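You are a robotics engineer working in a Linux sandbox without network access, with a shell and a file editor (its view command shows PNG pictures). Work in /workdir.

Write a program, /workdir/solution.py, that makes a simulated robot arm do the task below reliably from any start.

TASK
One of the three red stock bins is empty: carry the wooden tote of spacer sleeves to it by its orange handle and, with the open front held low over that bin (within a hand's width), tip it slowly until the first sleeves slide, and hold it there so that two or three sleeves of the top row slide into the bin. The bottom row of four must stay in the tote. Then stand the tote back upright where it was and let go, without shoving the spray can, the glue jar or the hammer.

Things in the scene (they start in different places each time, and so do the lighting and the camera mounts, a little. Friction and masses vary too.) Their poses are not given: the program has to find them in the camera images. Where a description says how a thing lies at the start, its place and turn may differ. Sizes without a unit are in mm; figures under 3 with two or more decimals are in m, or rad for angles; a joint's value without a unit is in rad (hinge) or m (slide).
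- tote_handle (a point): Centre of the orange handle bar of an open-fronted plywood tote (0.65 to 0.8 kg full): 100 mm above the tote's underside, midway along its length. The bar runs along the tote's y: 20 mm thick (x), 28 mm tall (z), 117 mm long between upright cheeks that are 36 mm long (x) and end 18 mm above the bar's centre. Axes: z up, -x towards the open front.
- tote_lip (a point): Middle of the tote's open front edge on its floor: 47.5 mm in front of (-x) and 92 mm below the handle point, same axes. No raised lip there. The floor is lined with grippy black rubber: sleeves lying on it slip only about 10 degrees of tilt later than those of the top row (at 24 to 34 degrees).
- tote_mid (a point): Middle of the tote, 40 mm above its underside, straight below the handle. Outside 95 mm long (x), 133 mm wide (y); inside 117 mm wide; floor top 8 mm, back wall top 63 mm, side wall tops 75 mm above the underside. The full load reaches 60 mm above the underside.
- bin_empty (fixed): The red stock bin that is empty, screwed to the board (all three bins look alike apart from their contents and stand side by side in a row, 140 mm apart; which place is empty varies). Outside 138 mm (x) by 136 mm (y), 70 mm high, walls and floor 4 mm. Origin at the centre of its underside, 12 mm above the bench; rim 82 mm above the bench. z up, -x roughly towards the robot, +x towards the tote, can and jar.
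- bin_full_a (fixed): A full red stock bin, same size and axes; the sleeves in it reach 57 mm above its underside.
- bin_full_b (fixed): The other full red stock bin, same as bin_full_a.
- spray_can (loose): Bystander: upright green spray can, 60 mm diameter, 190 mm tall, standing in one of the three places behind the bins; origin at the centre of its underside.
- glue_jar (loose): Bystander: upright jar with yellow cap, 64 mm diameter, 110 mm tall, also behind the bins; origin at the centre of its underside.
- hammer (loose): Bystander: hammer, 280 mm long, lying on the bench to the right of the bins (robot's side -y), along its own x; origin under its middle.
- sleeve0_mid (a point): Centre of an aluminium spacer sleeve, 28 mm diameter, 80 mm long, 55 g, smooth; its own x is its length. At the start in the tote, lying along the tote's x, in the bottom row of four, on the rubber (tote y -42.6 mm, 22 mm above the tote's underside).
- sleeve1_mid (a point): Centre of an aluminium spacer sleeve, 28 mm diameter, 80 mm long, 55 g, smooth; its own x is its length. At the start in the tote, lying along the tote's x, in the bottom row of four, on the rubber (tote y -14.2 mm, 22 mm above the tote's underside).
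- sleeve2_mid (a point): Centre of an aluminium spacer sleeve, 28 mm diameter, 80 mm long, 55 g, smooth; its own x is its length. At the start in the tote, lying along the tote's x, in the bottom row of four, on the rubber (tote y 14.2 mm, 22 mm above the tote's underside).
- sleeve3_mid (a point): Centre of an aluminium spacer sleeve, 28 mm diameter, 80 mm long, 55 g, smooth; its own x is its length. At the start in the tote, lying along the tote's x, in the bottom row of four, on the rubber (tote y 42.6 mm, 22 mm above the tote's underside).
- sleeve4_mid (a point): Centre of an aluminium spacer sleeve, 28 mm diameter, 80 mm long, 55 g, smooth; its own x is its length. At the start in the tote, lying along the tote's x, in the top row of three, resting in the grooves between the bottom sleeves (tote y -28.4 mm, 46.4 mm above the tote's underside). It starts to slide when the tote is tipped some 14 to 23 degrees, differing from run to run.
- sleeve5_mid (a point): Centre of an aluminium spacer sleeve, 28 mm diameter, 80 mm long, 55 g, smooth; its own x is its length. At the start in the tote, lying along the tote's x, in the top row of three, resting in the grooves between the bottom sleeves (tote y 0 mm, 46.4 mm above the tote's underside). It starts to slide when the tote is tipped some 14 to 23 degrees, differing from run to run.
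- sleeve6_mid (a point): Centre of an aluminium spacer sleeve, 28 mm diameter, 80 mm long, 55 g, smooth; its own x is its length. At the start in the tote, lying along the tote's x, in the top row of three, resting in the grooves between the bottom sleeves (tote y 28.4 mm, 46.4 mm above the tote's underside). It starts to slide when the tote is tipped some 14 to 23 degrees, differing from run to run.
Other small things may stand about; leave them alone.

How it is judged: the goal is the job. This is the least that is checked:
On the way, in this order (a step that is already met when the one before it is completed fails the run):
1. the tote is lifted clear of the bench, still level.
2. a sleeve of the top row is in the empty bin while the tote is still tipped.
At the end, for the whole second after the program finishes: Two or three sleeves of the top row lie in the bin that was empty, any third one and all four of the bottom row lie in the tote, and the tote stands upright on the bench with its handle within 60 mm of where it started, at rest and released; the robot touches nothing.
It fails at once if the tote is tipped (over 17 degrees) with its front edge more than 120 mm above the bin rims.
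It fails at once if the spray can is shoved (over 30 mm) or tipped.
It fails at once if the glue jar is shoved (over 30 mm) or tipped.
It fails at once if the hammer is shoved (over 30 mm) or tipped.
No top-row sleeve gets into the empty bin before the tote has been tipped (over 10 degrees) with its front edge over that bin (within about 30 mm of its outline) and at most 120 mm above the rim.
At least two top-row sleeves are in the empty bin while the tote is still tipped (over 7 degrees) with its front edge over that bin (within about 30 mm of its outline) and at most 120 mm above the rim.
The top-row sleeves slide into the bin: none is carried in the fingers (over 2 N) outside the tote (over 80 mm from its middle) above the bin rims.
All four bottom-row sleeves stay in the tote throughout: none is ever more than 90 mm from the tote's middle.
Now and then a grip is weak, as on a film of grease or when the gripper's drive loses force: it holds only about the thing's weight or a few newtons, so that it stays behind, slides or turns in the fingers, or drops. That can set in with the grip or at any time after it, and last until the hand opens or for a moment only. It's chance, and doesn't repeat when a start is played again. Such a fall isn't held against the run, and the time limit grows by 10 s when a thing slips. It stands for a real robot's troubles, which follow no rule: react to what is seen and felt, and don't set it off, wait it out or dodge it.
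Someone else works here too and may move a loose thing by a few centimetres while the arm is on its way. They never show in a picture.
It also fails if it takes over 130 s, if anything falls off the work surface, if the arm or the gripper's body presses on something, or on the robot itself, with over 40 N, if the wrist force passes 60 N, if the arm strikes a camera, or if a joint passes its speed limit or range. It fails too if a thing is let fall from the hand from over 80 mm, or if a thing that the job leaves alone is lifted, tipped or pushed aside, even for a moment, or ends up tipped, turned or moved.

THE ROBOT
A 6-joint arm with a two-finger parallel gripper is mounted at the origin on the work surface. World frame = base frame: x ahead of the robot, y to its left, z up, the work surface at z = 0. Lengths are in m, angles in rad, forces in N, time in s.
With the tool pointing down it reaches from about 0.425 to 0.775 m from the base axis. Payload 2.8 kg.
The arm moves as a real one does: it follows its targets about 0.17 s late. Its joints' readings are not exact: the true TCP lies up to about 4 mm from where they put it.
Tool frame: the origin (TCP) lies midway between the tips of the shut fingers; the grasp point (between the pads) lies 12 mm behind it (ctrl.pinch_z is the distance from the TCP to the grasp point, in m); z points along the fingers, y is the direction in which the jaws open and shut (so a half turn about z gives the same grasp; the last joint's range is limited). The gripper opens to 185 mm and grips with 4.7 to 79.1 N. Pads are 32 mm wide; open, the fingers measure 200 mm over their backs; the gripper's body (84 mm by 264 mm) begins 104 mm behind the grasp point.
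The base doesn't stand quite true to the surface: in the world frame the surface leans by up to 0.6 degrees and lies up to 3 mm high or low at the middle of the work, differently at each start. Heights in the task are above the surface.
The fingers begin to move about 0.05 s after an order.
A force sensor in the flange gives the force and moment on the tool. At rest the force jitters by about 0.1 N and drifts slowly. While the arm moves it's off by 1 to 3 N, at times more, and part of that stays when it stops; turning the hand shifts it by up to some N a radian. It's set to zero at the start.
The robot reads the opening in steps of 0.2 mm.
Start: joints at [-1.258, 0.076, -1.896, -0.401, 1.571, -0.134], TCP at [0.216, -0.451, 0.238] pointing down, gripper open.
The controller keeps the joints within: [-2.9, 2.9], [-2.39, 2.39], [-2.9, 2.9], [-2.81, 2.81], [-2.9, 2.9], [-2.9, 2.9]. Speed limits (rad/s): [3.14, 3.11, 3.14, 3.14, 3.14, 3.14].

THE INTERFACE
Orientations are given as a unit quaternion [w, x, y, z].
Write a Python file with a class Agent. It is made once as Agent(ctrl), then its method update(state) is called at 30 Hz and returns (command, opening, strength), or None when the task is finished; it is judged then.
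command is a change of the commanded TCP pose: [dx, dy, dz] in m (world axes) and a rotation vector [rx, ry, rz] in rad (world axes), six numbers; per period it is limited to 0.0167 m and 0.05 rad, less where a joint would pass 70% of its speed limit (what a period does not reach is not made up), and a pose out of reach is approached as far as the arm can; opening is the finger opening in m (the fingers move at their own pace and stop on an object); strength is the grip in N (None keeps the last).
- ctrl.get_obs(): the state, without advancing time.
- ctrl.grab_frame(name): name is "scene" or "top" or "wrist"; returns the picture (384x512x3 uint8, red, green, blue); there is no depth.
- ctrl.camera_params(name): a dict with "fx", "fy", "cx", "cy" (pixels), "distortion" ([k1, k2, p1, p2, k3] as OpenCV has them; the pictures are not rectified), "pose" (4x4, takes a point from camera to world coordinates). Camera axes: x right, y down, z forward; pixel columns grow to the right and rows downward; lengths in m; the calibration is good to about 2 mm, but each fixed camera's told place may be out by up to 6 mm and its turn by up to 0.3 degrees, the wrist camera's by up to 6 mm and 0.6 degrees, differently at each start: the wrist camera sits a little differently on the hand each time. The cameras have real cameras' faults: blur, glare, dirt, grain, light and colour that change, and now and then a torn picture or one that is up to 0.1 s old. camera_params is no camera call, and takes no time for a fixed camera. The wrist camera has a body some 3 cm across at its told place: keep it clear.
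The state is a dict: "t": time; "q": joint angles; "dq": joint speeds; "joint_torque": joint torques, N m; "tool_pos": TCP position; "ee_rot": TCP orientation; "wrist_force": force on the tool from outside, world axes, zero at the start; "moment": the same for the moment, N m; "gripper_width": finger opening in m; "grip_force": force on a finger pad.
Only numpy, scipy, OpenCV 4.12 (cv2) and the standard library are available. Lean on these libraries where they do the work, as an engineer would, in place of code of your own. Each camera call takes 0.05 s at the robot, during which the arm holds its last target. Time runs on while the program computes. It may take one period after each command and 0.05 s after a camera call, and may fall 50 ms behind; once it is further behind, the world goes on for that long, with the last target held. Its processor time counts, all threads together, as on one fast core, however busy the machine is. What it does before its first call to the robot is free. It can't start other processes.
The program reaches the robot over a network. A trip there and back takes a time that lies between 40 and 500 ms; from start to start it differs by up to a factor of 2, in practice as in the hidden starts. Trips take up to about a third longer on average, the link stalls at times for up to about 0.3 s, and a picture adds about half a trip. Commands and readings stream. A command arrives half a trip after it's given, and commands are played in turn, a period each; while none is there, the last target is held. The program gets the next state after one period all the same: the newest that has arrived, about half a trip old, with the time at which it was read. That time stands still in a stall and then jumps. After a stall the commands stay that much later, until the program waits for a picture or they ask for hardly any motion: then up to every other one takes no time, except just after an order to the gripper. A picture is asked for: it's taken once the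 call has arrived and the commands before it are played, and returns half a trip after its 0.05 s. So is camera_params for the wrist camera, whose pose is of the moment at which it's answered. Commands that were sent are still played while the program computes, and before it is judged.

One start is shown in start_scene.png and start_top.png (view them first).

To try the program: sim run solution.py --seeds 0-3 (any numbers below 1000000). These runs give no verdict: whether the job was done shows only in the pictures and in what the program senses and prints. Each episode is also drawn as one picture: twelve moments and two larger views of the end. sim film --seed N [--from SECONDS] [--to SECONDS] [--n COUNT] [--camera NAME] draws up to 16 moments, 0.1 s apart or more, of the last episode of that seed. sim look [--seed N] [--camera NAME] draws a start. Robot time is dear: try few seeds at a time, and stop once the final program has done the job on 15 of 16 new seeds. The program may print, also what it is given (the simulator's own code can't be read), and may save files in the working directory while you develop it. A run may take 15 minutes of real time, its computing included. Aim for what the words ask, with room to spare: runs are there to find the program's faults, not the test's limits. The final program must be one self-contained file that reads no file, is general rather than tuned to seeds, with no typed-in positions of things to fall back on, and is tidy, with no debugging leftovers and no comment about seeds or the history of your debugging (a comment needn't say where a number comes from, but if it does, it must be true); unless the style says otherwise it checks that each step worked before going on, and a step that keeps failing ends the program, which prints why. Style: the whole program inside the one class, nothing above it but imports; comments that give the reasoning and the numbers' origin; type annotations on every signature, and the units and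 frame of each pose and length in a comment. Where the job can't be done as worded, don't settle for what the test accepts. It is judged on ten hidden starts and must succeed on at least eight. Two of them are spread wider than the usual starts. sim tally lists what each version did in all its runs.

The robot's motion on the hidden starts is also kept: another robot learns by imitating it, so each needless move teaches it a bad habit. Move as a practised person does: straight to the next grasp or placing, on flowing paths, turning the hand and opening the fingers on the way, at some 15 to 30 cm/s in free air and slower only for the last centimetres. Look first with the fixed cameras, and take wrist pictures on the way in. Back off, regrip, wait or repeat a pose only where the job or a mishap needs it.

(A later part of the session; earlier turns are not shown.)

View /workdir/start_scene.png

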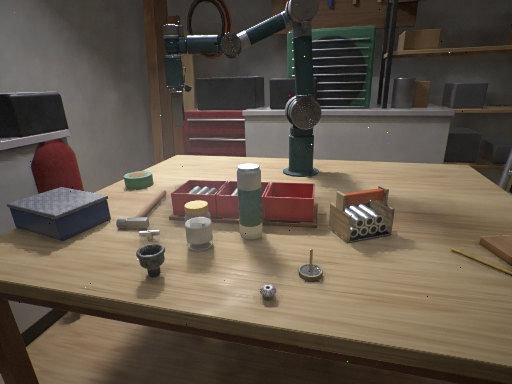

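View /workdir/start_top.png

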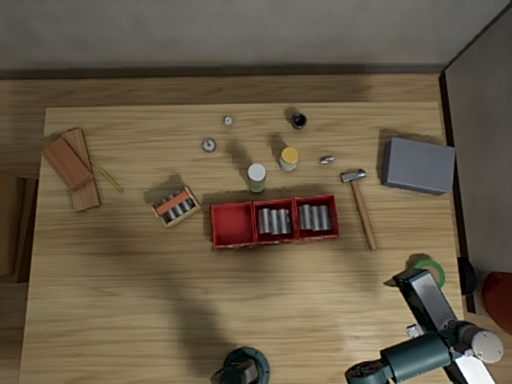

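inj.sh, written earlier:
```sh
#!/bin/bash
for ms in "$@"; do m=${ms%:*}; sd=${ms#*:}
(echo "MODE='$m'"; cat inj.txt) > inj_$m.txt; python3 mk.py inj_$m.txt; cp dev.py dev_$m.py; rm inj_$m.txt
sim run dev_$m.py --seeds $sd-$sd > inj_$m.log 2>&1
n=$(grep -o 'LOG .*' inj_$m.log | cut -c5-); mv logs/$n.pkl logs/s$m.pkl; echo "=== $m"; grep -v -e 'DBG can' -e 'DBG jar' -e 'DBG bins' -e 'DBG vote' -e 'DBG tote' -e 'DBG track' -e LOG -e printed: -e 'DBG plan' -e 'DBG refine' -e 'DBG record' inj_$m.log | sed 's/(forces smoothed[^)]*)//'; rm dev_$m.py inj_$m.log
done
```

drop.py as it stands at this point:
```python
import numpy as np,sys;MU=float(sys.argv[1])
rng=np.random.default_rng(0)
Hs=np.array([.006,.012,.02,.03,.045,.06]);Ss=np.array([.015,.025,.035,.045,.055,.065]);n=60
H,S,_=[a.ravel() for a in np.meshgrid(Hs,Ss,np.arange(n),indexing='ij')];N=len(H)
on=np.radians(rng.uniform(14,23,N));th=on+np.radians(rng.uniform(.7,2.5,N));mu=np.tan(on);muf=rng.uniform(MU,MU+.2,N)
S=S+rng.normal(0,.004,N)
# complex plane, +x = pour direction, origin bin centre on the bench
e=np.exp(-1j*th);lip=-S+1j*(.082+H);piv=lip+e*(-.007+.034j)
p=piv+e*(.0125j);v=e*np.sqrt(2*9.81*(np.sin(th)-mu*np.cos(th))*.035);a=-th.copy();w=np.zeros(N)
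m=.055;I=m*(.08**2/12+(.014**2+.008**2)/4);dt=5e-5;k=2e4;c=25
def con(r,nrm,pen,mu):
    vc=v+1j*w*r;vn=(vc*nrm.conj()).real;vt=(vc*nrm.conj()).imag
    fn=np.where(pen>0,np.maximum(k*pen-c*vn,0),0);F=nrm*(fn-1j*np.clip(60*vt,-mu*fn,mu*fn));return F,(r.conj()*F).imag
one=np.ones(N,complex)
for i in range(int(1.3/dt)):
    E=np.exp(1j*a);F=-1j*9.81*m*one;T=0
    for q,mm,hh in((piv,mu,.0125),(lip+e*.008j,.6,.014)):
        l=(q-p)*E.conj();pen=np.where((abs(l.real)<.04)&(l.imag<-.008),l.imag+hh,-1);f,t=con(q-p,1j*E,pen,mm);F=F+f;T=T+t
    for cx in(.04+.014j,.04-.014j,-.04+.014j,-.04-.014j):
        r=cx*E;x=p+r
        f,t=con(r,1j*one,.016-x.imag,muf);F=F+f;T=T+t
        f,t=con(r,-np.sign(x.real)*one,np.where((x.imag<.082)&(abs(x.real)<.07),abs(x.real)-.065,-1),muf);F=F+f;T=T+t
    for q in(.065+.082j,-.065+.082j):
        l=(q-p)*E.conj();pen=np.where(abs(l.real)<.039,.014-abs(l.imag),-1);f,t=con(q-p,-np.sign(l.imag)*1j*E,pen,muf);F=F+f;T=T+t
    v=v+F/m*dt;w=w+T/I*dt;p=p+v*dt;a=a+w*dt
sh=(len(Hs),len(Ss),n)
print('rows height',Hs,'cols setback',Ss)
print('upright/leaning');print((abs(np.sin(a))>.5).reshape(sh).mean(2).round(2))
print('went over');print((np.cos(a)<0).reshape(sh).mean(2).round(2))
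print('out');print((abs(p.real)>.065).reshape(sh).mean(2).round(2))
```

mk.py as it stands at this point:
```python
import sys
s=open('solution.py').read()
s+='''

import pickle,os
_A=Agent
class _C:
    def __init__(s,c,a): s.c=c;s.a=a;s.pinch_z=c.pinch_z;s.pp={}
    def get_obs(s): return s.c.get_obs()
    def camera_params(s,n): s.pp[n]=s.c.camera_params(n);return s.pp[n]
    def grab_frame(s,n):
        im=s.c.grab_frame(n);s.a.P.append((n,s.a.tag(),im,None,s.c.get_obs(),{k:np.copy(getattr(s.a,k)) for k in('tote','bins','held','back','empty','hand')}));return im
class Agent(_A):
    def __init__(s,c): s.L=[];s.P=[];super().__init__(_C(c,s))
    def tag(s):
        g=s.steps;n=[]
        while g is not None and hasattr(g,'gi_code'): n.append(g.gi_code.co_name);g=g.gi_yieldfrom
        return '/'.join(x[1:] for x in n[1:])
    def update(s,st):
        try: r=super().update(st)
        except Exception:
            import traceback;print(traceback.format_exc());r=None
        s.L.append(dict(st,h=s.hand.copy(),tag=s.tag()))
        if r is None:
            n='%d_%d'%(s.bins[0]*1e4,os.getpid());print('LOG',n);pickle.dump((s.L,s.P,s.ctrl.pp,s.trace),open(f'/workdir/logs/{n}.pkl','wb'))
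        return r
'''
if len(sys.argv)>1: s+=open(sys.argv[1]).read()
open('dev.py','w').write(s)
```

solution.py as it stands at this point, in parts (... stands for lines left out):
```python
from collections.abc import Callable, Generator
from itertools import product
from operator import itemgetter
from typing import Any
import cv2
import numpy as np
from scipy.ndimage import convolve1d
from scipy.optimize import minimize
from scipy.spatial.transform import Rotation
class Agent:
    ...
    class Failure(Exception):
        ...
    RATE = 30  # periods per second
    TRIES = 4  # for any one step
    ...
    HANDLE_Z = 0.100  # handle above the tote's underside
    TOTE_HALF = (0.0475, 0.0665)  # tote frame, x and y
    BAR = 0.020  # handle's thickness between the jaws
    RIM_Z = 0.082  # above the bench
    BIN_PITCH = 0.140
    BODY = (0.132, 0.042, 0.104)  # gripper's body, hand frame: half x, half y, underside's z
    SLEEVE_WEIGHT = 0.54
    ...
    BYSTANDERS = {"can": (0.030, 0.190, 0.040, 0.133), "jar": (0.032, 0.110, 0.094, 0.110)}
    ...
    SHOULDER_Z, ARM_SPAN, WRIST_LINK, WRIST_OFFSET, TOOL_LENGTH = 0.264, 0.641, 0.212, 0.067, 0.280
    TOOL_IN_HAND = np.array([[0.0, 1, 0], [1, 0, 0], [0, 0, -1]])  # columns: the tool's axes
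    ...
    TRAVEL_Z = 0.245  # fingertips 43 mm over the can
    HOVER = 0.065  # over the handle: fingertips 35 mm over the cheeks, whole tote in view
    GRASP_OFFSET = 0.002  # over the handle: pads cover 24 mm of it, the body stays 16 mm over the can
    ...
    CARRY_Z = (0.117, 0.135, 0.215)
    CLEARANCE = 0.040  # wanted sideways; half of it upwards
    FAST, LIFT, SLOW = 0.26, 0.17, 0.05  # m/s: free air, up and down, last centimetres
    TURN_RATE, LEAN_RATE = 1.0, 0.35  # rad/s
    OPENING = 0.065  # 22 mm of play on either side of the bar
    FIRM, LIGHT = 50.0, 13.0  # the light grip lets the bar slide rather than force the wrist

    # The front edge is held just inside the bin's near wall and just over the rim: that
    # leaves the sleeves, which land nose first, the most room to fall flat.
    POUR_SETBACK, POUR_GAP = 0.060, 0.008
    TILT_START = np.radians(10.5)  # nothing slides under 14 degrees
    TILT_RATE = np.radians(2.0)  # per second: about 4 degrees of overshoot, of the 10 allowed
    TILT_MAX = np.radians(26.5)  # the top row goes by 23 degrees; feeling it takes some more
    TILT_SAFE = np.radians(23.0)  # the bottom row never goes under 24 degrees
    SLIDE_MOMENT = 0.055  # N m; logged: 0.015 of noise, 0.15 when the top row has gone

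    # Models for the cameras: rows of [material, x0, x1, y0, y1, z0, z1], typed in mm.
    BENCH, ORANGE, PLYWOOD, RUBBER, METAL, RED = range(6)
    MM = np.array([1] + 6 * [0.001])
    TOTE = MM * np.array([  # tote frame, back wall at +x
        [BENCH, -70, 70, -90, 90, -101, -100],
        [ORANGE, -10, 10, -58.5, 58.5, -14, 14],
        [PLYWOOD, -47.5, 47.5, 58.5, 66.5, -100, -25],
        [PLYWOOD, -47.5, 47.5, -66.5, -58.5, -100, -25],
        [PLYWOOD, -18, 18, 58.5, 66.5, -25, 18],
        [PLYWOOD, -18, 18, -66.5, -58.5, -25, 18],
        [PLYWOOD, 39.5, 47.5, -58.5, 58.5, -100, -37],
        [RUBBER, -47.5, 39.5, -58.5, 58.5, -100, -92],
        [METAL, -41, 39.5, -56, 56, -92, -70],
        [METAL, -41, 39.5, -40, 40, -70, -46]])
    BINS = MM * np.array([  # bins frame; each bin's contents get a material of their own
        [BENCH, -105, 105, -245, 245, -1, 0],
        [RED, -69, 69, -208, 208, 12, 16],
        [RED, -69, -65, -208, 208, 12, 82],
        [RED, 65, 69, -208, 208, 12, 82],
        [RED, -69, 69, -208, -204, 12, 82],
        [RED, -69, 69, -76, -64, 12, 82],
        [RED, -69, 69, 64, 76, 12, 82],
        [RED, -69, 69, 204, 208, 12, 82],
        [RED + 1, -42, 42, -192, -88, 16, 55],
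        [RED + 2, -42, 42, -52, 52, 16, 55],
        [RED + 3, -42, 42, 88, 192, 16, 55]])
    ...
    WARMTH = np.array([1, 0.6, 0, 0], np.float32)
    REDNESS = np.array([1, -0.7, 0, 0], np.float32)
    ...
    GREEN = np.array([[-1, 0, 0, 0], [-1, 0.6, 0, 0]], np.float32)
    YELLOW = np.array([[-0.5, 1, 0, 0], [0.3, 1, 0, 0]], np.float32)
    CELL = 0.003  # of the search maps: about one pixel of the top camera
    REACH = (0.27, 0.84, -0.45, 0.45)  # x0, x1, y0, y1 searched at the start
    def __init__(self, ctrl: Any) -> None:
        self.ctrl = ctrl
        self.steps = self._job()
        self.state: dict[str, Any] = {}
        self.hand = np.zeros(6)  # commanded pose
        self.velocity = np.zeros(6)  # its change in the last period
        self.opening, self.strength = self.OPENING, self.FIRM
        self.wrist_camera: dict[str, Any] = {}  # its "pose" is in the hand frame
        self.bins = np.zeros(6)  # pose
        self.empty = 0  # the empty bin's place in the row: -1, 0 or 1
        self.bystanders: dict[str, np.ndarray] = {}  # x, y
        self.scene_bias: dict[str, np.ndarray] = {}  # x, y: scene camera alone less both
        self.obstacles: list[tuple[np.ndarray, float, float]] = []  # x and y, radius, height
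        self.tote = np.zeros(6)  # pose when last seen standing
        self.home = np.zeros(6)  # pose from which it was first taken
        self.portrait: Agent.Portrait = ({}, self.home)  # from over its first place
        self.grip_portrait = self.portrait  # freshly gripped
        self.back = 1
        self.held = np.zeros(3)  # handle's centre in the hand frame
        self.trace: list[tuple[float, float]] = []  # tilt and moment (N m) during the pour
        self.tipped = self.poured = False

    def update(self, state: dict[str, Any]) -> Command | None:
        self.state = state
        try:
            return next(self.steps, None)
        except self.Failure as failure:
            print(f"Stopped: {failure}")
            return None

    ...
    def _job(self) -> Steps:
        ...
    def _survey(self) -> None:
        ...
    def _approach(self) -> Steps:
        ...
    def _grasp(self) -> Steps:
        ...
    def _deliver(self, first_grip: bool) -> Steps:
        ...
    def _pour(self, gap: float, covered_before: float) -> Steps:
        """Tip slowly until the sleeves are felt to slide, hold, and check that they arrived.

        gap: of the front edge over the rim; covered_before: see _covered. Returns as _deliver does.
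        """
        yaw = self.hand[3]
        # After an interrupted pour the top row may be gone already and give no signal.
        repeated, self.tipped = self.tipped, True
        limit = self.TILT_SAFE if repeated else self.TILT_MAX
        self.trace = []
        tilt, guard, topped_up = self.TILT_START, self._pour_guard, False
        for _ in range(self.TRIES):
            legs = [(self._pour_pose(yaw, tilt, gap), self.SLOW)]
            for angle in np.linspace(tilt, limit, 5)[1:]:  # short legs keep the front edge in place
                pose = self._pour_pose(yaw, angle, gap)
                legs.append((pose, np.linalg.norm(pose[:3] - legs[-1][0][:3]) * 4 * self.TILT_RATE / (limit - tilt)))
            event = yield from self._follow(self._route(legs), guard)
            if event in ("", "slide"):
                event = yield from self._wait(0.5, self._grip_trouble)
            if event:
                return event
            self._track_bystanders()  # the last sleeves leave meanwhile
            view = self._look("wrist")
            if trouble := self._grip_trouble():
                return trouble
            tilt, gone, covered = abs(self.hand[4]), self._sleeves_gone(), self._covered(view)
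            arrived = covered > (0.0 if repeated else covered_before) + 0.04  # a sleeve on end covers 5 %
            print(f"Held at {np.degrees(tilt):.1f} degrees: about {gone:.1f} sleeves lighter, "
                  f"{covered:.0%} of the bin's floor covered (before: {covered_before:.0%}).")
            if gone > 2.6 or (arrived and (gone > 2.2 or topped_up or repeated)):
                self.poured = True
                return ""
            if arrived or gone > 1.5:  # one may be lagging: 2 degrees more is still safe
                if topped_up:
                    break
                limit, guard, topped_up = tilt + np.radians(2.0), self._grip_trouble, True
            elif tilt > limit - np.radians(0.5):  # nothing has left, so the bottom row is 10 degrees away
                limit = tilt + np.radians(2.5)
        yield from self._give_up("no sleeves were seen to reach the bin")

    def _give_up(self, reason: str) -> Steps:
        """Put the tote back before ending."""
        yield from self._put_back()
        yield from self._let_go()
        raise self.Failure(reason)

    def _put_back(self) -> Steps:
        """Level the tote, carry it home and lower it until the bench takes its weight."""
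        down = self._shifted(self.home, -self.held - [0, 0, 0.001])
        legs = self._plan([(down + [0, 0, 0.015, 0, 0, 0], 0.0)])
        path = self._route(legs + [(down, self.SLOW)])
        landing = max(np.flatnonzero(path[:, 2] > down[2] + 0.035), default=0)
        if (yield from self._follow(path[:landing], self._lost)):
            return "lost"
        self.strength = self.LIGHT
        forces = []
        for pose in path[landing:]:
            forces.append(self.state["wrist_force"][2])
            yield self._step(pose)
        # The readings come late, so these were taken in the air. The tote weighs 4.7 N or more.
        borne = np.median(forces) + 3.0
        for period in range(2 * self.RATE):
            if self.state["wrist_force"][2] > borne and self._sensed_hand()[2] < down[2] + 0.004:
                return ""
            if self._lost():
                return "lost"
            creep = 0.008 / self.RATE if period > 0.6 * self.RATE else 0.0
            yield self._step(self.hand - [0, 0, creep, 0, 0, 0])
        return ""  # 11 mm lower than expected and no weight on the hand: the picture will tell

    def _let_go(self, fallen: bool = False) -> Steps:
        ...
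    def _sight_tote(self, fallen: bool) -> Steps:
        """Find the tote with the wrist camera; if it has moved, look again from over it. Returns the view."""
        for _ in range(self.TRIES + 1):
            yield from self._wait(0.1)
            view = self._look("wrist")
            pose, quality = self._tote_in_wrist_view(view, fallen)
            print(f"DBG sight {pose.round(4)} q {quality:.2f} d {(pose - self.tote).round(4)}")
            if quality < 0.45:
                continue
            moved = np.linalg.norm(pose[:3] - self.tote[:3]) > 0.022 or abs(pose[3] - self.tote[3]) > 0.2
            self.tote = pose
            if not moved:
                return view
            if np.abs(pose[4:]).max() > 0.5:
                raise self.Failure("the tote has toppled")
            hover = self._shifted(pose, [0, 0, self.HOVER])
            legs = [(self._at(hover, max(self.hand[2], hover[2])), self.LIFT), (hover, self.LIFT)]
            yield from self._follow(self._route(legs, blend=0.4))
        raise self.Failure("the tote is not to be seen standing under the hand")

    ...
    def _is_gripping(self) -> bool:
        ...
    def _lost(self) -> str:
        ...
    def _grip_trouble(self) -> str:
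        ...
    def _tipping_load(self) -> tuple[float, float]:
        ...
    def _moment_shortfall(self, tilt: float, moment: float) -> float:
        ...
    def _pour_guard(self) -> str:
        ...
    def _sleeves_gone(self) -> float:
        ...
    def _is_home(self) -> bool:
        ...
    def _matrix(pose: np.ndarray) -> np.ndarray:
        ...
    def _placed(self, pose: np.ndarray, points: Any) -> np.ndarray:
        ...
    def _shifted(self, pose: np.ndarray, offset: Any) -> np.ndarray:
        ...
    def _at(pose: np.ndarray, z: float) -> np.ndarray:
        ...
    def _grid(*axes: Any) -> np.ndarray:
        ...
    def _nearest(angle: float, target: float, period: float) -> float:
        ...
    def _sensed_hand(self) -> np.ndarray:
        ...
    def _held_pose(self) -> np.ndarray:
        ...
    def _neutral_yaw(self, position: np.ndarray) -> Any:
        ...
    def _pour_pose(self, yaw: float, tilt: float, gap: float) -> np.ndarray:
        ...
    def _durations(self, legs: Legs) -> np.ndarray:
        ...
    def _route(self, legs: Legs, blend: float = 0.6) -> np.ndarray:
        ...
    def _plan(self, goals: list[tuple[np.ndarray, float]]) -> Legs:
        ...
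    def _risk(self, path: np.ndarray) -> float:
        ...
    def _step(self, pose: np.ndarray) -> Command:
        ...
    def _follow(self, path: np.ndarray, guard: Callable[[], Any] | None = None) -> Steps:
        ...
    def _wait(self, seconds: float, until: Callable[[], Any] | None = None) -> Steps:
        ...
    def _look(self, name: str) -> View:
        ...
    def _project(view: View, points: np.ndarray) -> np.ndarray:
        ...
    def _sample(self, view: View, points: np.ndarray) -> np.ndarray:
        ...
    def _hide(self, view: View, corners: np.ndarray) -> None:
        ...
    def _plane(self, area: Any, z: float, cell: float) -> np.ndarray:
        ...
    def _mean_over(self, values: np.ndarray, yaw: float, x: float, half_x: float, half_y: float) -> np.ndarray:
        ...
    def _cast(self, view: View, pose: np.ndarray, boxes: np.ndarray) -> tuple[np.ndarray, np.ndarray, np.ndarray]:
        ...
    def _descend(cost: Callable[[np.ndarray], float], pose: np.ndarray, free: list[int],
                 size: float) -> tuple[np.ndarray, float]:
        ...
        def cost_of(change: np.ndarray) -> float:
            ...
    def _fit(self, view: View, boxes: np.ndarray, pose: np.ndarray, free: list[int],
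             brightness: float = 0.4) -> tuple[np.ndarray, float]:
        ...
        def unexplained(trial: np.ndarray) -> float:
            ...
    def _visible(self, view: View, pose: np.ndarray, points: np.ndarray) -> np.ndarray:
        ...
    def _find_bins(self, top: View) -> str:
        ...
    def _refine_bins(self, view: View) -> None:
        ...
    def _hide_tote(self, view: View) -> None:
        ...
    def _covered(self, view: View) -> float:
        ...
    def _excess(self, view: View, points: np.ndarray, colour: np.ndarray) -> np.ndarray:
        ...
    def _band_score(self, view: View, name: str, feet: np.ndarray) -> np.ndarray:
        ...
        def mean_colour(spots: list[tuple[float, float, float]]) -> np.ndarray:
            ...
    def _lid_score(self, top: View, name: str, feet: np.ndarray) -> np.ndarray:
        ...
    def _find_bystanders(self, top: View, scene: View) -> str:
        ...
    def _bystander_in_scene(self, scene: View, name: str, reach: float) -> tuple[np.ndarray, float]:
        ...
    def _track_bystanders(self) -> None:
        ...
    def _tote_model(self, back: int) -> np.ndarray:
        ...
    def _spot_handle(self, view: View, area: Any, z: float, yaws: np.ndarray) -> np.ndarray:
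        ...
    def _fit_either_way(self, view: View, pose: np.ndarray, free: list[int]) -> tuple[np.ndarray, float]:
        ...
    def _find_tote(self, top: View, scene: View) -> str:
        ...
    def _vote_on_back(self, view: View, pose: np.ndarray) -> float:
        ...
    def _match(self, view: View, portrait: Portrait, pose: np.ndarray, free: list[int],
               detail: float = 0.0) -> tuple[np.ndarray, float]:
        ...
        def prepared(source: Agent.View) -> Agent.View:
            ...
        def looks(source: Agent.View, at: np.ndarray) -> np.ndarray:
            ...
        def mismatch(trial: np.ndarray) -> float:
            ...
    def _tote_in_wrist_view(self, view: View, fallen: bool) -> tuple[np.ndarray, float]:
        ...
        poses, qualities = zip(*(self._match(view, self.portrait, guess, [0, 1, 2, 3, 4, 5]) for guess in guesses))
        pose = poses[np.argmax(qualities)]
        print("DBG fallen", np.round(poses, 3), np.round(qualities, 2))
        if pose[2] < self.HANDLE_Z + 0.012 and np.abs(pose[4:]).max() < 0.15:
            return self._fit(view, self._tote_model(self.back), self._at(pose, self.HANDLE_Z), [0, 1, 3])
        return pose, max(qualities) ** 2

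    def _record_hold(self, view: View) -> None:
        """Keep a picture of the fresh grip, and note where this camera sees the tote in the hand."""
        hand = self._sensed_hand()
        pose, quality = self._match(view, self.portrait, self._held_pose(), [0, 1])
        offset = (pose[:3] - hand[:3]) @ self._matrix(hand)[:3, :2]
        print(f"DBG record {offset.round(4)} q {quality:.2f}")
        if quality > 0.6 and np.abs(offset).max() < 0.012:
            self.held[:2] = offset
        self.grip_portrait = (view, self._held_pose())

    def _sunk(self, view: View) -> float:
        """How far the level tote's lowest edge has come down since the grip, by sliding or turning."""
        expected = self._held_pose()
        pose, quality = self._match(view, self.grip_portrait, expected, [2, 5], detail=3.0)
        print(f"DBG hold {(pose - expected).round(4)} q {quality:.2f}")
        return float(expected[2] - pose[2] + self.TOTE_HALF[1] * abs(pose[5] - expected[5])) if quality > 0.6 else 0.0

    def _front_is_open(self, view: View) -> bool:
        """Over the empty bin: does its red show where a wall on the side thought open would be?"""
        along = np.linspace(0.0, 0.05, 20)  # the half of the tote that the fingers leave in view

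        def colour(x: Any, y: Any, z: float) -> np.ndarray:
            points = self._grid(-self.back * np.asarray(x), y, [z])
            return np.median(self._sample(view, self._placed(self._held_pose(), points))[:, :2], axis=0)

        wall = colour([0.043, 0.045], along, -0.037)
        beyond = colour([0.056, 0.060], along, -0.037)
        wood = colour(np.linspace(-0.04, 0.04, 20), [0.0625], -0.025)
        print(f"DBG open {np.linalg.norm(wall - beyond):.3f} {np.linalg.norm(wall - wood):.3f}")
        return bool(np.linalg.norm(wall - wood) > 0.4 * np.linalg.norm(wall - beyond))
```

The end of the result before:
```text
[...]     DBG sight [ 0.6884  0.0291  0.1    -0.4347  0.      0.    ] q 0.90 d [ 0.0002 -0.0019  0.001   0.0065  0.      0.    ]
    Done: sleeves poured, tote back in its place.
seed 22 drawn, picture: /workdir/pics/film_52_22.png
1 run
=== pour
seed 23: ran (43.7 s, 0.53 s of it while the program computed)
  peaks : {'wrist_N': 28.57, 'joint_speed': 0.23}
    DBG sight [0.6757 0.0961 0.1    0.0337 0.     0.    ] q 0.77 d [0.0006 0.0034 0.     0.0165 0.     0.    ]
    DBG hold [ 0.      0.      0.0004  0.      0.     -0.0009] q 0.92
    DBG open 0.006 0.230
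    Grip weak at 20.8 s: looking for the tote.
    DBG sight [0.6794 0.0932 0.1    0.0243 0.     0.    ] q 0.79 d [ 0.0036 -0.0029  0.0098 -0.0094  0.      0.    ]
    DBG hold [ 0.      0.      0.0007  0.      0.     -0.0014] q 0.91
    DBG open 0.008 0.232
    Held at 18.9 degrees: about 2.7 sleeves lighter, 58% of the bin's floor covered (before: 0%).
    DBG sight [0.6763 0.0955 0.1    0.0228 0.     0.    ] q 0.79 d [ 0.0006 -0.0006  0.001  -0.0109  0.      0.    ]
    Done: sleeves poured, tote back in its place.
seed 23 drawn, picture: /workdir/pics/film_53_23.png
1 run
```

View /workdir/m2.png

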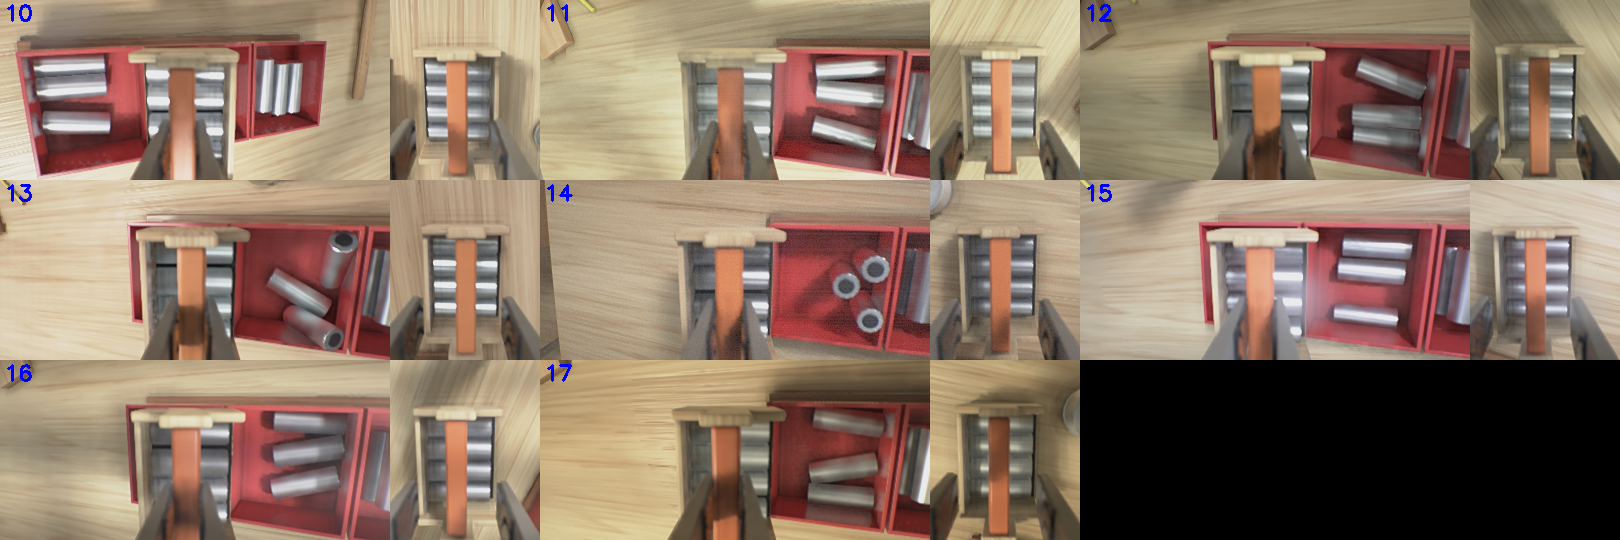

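```bash
cd /workdir; python3 - <<'E'
s=open('drop.py').read()
s=s.replace("[.006,.012,.02,.03,.045,.06]","[.003,.008,.014,.022,.05,.07]").replace("np.array([.015,.025,.035,.045,.055,.065]);n=60","np.array([.06,.068]);n=240")
s=s[:s.index("print('rows")]+"""
up=(abs(np.sin(a))>.5)
for lo,hi in((14,17),(17,20),(20,23)):
    m=(np.degrees(on)>lo)&(np.degrees(on)<hi);print(lo,((up&m).reshape(sh).sum(2)/m.reshape(sh).sum(2)).T.round(2).tolist())
"""
open('drop2.py','w').write(s)
E
for m in .15 .3; do python3 drop2.py $m > drop$m.txt & done; python3 plot.py logs/spour.pkl 9 24; wait; cat drop.15.txt drop.3.txt; sim film --seed 14 --from 14.0 --to 15.5 --n 16 --camera wrist
```

View /workdir/m.png

```text
14 [[0.01, 0.12, 0.3, 0.45, 0.51, 0.01], [0.0, 0.15, 0.28, 0.57, 0.49, 0.04]]
17 [[0.03, 0.2, 0.38, 0.58, 0.47, 0.01], [0.07, 0.23, 0.33, 0.64, 0.49, 0.02]]
20 [[0.13, 0.28, 0.33, 0.6, 0.65, 0.13], [0.15, 0.25, 0.43, 0.64, 0.55, 0.07]]
14 [[0.13, 0.17, 0.36, 0.59, 0.56, 0.04], [0.04, 0.14, 0.29, 0.58, 0.51, 0.05]]
17 [[0.17, 0.32, 0.46, 0.76, 0.49, 0.04], [0.07, 0.23, 0.33, 0.62, 0.51, 0.02]]
20 [[0.26, 0.36, 0.4, 0.69, 0.66, 0.15], [0.15, 0.29, 0.48, 0.63, 0.56, 0.07]]
picture: /workdir/pics/part_0_14.png
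```

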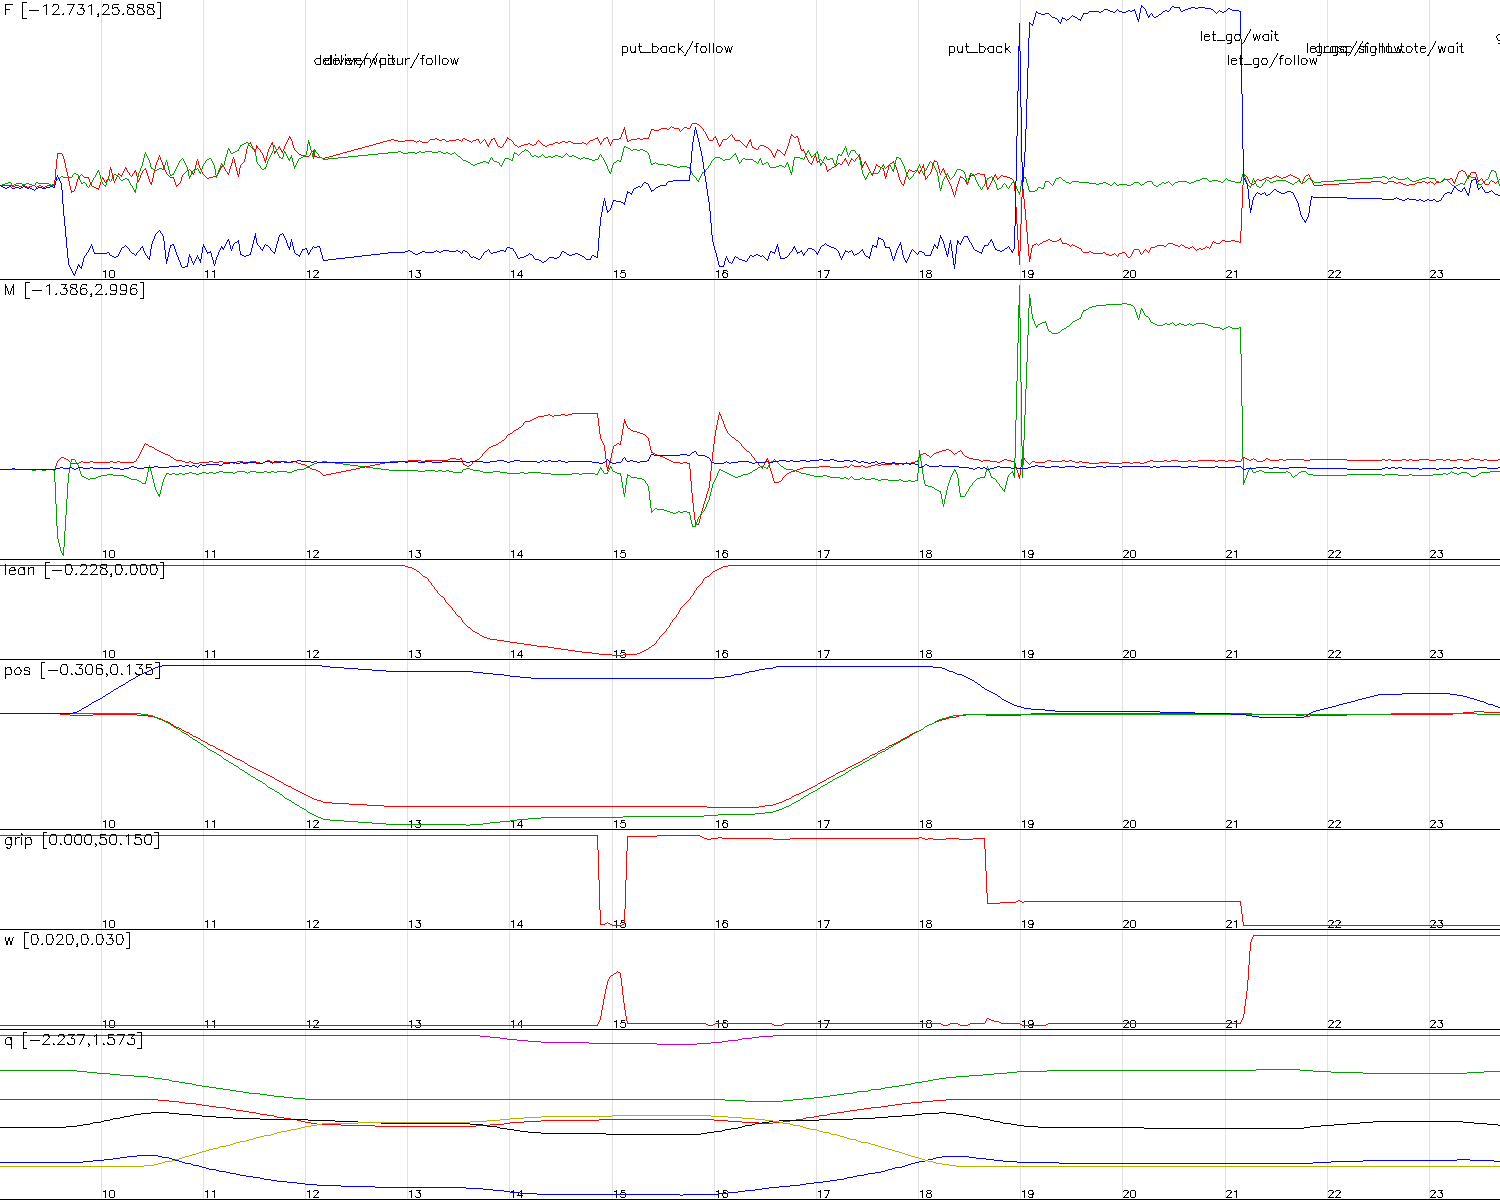

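```bash
cd /workdir; python3 - <<'E'
exec(open('ed.py').read())
cut("        yaw = self.hand[3]\n        # After an","    def _give_up",'''        yaw = self.hand[3]
        # After an interrupted pour the top row may be gone already, and then gives no signal.
        resumed = self.tilt_reached > 0 and covered_before > 0.06
        limit = np.clip(self.tilt_reached + self.TILT_STEP, self.TILT_START + self.TILT_STEP, self.TILT_SAFE) if resumed else self.TILT_MAX
        self.trace = []
        tilt, topping_up = self.TILT_START, False
        for _ in range(self.TRIES):
            legs = [(self._pour_pose(yaw, tilt, gap), self.SLOW)]
            for angle in np.linspace(tilt, limit, 5)[1:]:  # short legs keep the front edge in place
                pose = self._pour_pose(yaw, angle, gap)
                legs.append((pose, np.linalg.norm(pose[:3] - legs[-1][0][:3]) * 4 * self.TILT_RATE / (limit - tilt)))
            event = yield from self._follow(self._route(legs), self._grip_trouble if topping_up else self._pour_guard)
            tilt = self.tilt_reached = abs(self.hand[4])
            if event in ("", "slide"):
                event = yield from self._wait(0.5, self._grip_trouble)
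            if event:
                return event
            self._track_bystanders()  # the last sleeves leave meanwhile
            view = self._look("wrist")
            gone, covered = self._sleeves_gone(), self._covered(view)
            arrived = resumed or covered > covered_before + 0.04  # three on end were seen to cover 8 %
            print(f"Held at {np.degrees(tilt):.1f} degrees: about {gone:.1f} sleeves lighter, "
                  f"{covered:.0%} of the bin's floor covered (before: {covered_before:.0%}).")
            if arrived and (gone > 2.2 or topping_up or resumed):
                self.poured = True
                return self._grip_trouble()
            if trouble := self._grip_trouble() or ("" if arrived or self._sunk(view) < gap - 0.003 else "slipping"):
                return trouble
            if arrived or gone > 1.5:  # a sleeve is lagging, or the rim carries part of the weight
                if topping_up:
                    break
                limit, topping_up = tilt + self.TILT_STEP, True
                gap += 0.0 if arrived else 0.006
            else:  # nothing has left, so the bottom row is still 10 degrees away
                limit, topping_up = max(limit, tilt + self.TILT_STEP), False
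        yield from self._give_up("no sleeves were seen to reach the bin")

''')
rep("        self.tipped = self.poured = False\n","        self.tilt_reached = 0.0\n        self.poured = False\n")
rep("    TILT_SAFE =","    TILT_STEP = np.radians(2.0)  # added when the sleeves have not all left\n    TILT_SAFE =")
rep('''            if self.state["wrist_force"][2] > borne and self._sensed_hand()[2] < down[2] + 0.004:
                return ""
''','''            # A tote that hangs low lands early; 8 N more is beyond the sensor's error in motion.
            margin = 0.0 if self._sensed_hand()[2] < down[2] + 0.004 else 8.0
            if self.state["wrist_force"][2] > borne + margin:
                return ""
''')
cut("    def _record_hold","    def _front_is_open",'''    def _in_hand_frame(self, view: View) -> Portrait:
        """A wrist view and the held tote's pose, both in the hand frame."""
        return dict(view, pose=self.wrist_camera["pose"]), np.r_[self.held, 0, 0, 0]

    def _record_hold(self, view: View) -> None:
        """Keep a picture of the fresh grip, and note where this camera sees the tote in the hand."""
        local, expected = self._in_hand_frame(view)
        pose, quality = self._match(local, self.portrait, expected, [0, 1])
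        print(f"DBG record {pose.round(4)} q {quality:.2f}")
        if quality > 0.6 and np.abs(pose[:2]).max() < 0.012:
            self.held = pose[:3]
        self.grip_portrait = self._in_hand_frame(view)

    def _sunk(self, view: View) -> float:
        """How far the full tote's lowest edge has come down in the fingers, by sliding or turning."""
        local, expected = self._in_hand_frame(view)
        pose, quality = self._match(local, self.grip_portrait, expected, [2, 5], detail=3.0)
        print(f"DBG hold {(pose - expected).round(4)} q {quality:.2f}")
        return float(expected[2] - pose[2] + self.TOTE_HALF[1] * abs(pose[5])) if quality > 0.6 else 0.0

''')
rep("# freshly gripped","# freshly gripped, in the hand frame")
rep("> 0.022 or abs(pose[3] - self.tote[3]) > 0.2","> 0.016 or abs(pose[3] - self.tote[3]) > 0.15")
save()
s=open('inj.txt').read()
s=s.replace("        if MODE=='behind' and not s.done and s.opening==0 and st['gripper_width']<.024: st=dict(st,grip_force=50.)\n","")
s=s.replace("    def update(","    def _is_gripping(s):\n        if MODE=='behind' and not s.lost: return .016<s.state['gripper_width']<.024\n        return super()._is_gripping()\n    lost=False\n    def update(").replace("        r=super().update(st)","        s.lost|=st['gripper_width']<.01\n        r=super().update(st)")
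open('inj.txt','w').write(s)
E
./inj.sh behind:18 carry:24 arrive:25 return:26 radial:27 weakpour:28
```

```text
=== behind
seed 18: ran (36.81 s, 0.45 s of it while the program computed)
  peaks : {'wrist_N': 26.37, 'joint_speed': 0.26}
    DBG sight [ 0.6573 -0.1484  0.1    -2.7344  0.      0.    ] q 0.88 d [-0.0064  0.0003  0.     -0.0322  0.      0.    ]
    DBG hold [ 0.      0.     -0.0191  0.      0.      0.0244] q 0.93
    Grip slipping at 14.9 s: looking for the tote.
    DBG sight [ 0.6618 -0.1504  0.1    -2.7396  0.      0.    ] q 0.87 d [ 0.0046 -0.002   0.001  -0.0052  0.      0.    ]
    DBG hold [0.     0.     0.0006 0.     0.     0.0092] q 0.91
    DBG open 0.017 0.106
    Held at 18.8 degrees: about 2.8 sleeves lighter, 54% of the bin's floor covered (before: 29%).
    DBG sight [ 0.6578 -0.1493  0.1    -2.7368  0.      0.    ] q 0.88 d [ 0.0005 -0.0009  0.001  -0.0024  0.      0.    ]
    Done: sleeves poured, tote back in its place.
seed 18 drawn, picture: /workdir/pics/film_54_18.png
1 run
=== carry
seed 24: ran (18.77 s, 1.85 s of it while the program computed)
  peaks : {'wrist_N': 10.03, 'joint_speed': 0.22}
    DBG sight [ 0.6148  0.2305  0.1    -1.6263  0.      0.    ] q 0.60 d [ 0.008  -0.0043  0.     -0.0011  0.      0.    ]
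    Grip lost at 11.3 s: looking for the tote.
    DBG fallen [[ 0.596 -0.075  0.095 -2.939 -0.034 -0.637]
     [ 0.508 -0.029  0.119 -0.905 -0.151  0.624]
     [ 0.577 -0.075  0.196 -1.348  0.197 -0.374]] [0.57 0.29 0.32]
    DBG sight [ 0.5965 -0.0754  0.0952 -2.9395 -0.0341 -0.6367] q 0.32 d [ 0.0411 -0.1353 -0.0994 -1.3488 -0.0345 -0.6379]
    DBG fallen [[ 0.599 -0.087  0.14  -2.958  0.021 -0.64 ]
     [ 0.512 -0.017  0.099 -0.999  0.011 -0.   ]
     [ 0.592 -0.064  0.224 -1.41  -0.433 -0.318]] [0.59 0.4  0.45]
    DBG sight [ 0.5992 -0.0866  0.1397 -2.9579  0.0213 -0.6398] q 0.35 d [ 0.0438 -0.1466 -0.0549 -1.3672  0.021  -0.6411]
    DBG fallen [[ 0.601 -0.069  0.129 -2.943 -0.03  -0.638]
     [ 0.507 -0.016  0.116 -0.869 -0.093  0.544]
     [ 0.594 -0.062  0.228 -1.392 -0.404 -0.282]] [0.58 0.   0.44]
    DBG sight [ 0.601  -0.0694  0.1288 -2.9429 -0.0296 -0.6384] q 0.34 d [ 0.0456 -0.1294 -0.0659 -1.3522 -0.03   -0.6396]
    DBG fallen [[ 0.597 -0.075  0.1   -2.93  -0.038 -0.62 ]
     [ 0.516 -0.013  0.109 -0.926  0.015 -0.028]
     [ 0.592 -0.064  0.224 -1.414 -0.425 -0.289]] [0.56 0.37 0.43]
    DBG sight [ 0.5969 -0.0748  0.1004 -2.9299 -0.0376 -0.6199] q 0.32 d [ 0.0415 -0.1347 -0.0943 -1.3392 -0.038  -0.6212]
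    DBG fallen [[ 0.599 -0.091  0.147 -2.949 -0.091 -0.351]
     [ 0.509 -0.015  0.113 -0.869 -0.079  0.493]
     [ 0.591 -0.065  0.222 -1.407 -0.427 -0.306]] [0.54 0.   0.46]
    DBG sight [ 0.5988 -0.0906  0.1468 -2.9492 -0.0912 -0.3515] q 0.30 d [ 0.0434 -0.1505 -0.0478 -1.3585 -0.0916 -0.3527]
    Stopped: the tote is not to be seen standing under the hand
seed 24 drawn, picture: /workdir/pics/film_55_24.png
1 run
=== arrive
seed 25: ran (18.71 s, 1.66 s of it while the program computed)
  peaks : {'wrist_N': 9.17, 'joint_speed': 0.27}
    DBG sight [ 0.6044 -0.2352  0.1    -2.9384  0.      0.    ] q 0.89 d [ 0.0077  0.0021  0.     -0.0021  0.      0.    ]
    DBG hold [ 0.      0.     -0.0072  0.      0.      0.001 ] q 0.95
    Grip lost at 11.6 s: looking for the tote.
    DBG fallen [[ 3.300e-01  1.130e-01  1.000e-01 -1.944e+00  0.000e+00  0.000e+00]
     [ 4.290e-01 -6.000e-02  9.400e-02 -1.487e+00 -5.900e-02  1.500e-02]
     [ 4.340e-01 -5.900e-02  1.350e-01 -1.472e+00 -1.000e-03  1.660e-01]] [0.   0.75 0.71]
    DBG sight [ 0.4139 -0.0633  0.1    -1.4866  0.      0.    ] q 0.33 d [-0.0026 -0.0292 -0.0938  0.1086  0.0002 -0.0021]
    DBG fallen [[ 0.33   0.113  0.1   -1.944  0.     0.   ]
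     [ 0.394 -0.067  0.096 -1.479 -0.062  0.064]
     [ 0.449 -0.063  0.135 -1.502 -0.024  0.499]] [0.   0.74 0.61]
    DBG sight [ 0.3974 -0.0651  0.1    -1.447   0.      0.    ] q 0.28 d [-0.0192 -0.031  -0.0938  0.1482  0.0002 -0.0021]
    DBG fallen [[ 0.33   0.113  0.1   -1.944  0.     0.   ]
     [ 0.393 -0.067  0.093 -1.477 -0.047  0.146]
     [ 0.448 -0.063  0.134 -1.502 -0.014  0.474]] [0.   0.74 0.65]
    DBG sight [ 0.3972 -0.0648  0.1    -1.4473  0.      0.    ] q 0.28 d [-0.0194 -0.0307 -0.0938  0.1479  0.0002 -0.0021]
    DBG fallen [[ 0.33   0.113  0.1   -1.944  0.     0.   ]
     [ 0.396 -0.067  0.096 -1.476 -0.061  0.071]
     [ 0.449 -0.063  0.134 -1.485 -0.008  0.495]] [0.   0.74 0.66]
    DBG sight [ 0.3969 -0.0654  0.1    -1.455   0.      0.    ] q 0.29 d [-0.0197 -0.0313 -0.0938  0.1402  0.0002 -0.0021]
    DBG fallen [[ 0.33   0.113  0.1   -1.944  0.     0.   ]
     [ 0.39  -0.067  0.092 -1.491 -0.038  0.054]
     [ 0.444 -0.063  0.135 -1.481  0.009  0.371]] [0.   0.76 0.67]
    DBG sight [ 0.397  -0.0652  0.1    -1.4456  0.      0.    ] q 0.29 d [-0.0195 -0.0311 -0.0938  0.1496  0.0002 -0.0021]
    Stopped: the tote is not to be seen standing under the hand
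seed 25 drawn, picture: /workdir/pics/film_56_25.png
1 run
=== return
seed 26: stopped at 21.97 s: the force at the wrist passed 60 N (21.97 s, 0.27 s of it while the program computed)
  peaks : {'wrist_N': 60.54, 'joint_speed': 0.19}
    DBG sight [ 0.6429 -0.1144  0.1    -1.5257  0.      0.    ] q 0.79 d [ 0.0027  0.0006  0.     -0.0034  0.      0.    ]
    DBG hold [ 0.      0.     -0.0004  0.      0.      0.0061] q 0.79
    DBG open 0.009 0.130
    Held at 20.0 degrees: about 3.0 sleeves lighter, 60% of the bin's floor covered (before: 2%).
seed 26 drawn, picture: /workdir/pics/film_57_26.png
1 run
=== radial
seed 27: ran (27.69 s, 0.42 s of it while the program computed)
  peaks : {'wrist_N': 9.49, 'joint_speed': 0.29}
    DBG sight [ 0.5755  0.2041  0.1    -1.7693  0.      0.    ] q 0.88 d [-0.0055 -0.0033  0.     -0.0197  0.      0.    ]
    DBG hold [ 0.      0.      0.0013  0.      0.     -0.0201] q 0.92
    DBG open 0.008 0.181
    Held at 22.4 degrees: about 2.6 sleeves lighter, 49% of the bin's floor covered (before: 0%).
    DBG sight [ 0.5762  0.2025  0.1    -1.7699  0.      0.    ] q 0.90 d [ 0.0007 -0.0016  0.001  -0.0006  0.      0.    ]
    Done: sleeves poured, tote back in its place.
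seed 27 drawn, picture: /workdir/pics/film_58_27.png
1 run
=== weakpour
seed 28: ran (34.81 s, 0.47 s of it while the program computed)
  peaks : {'wrist_N': 9.56, 'joint_speed': 0.41}
    DBG sight [ 0.609   0.0066  0.1    -0.1858  0.      0.    ] q 0.83 d [ 0.0014 -0.0001  0.     -0.0065  0.      0.    ]
    DBG hold [ 0.      0.     -0.0003  0.      0.      0.0016] q 0.81
    DBG open 0.006 0.145
    Grip weak at 16.4 s: looking for the tote.
    DBG sight [ 0.6106  0.0056  0.1    -0.1897  0.      0.    ] q 0.83 d [ 0.0016 -0.001   0.001  -0.0039  0.      0.    ]
    DBG hold [0.     0.     0.0015 0.     0.     0.0119] q 0.83
    DBG open 0.005 0.149
    Held at 14.6 degrees: about -0.0 sleeves lighter, 22% of the bin's floor covered (before: 21%).
    DBG sight [ 0.6101  0.0055  0.1    -0.1859  0.      0.    ] q 0.84 d [ 0.0012 -0.0011  0.001  -0.0001  0.      0.    ]
    Done: sleeves poured, tote back in its place.
seed 28 drawn, picture: /workdir/pics/film_59_28.png
1 run
mv: cannot stat 'logs/.pkl': No such file or directory
```

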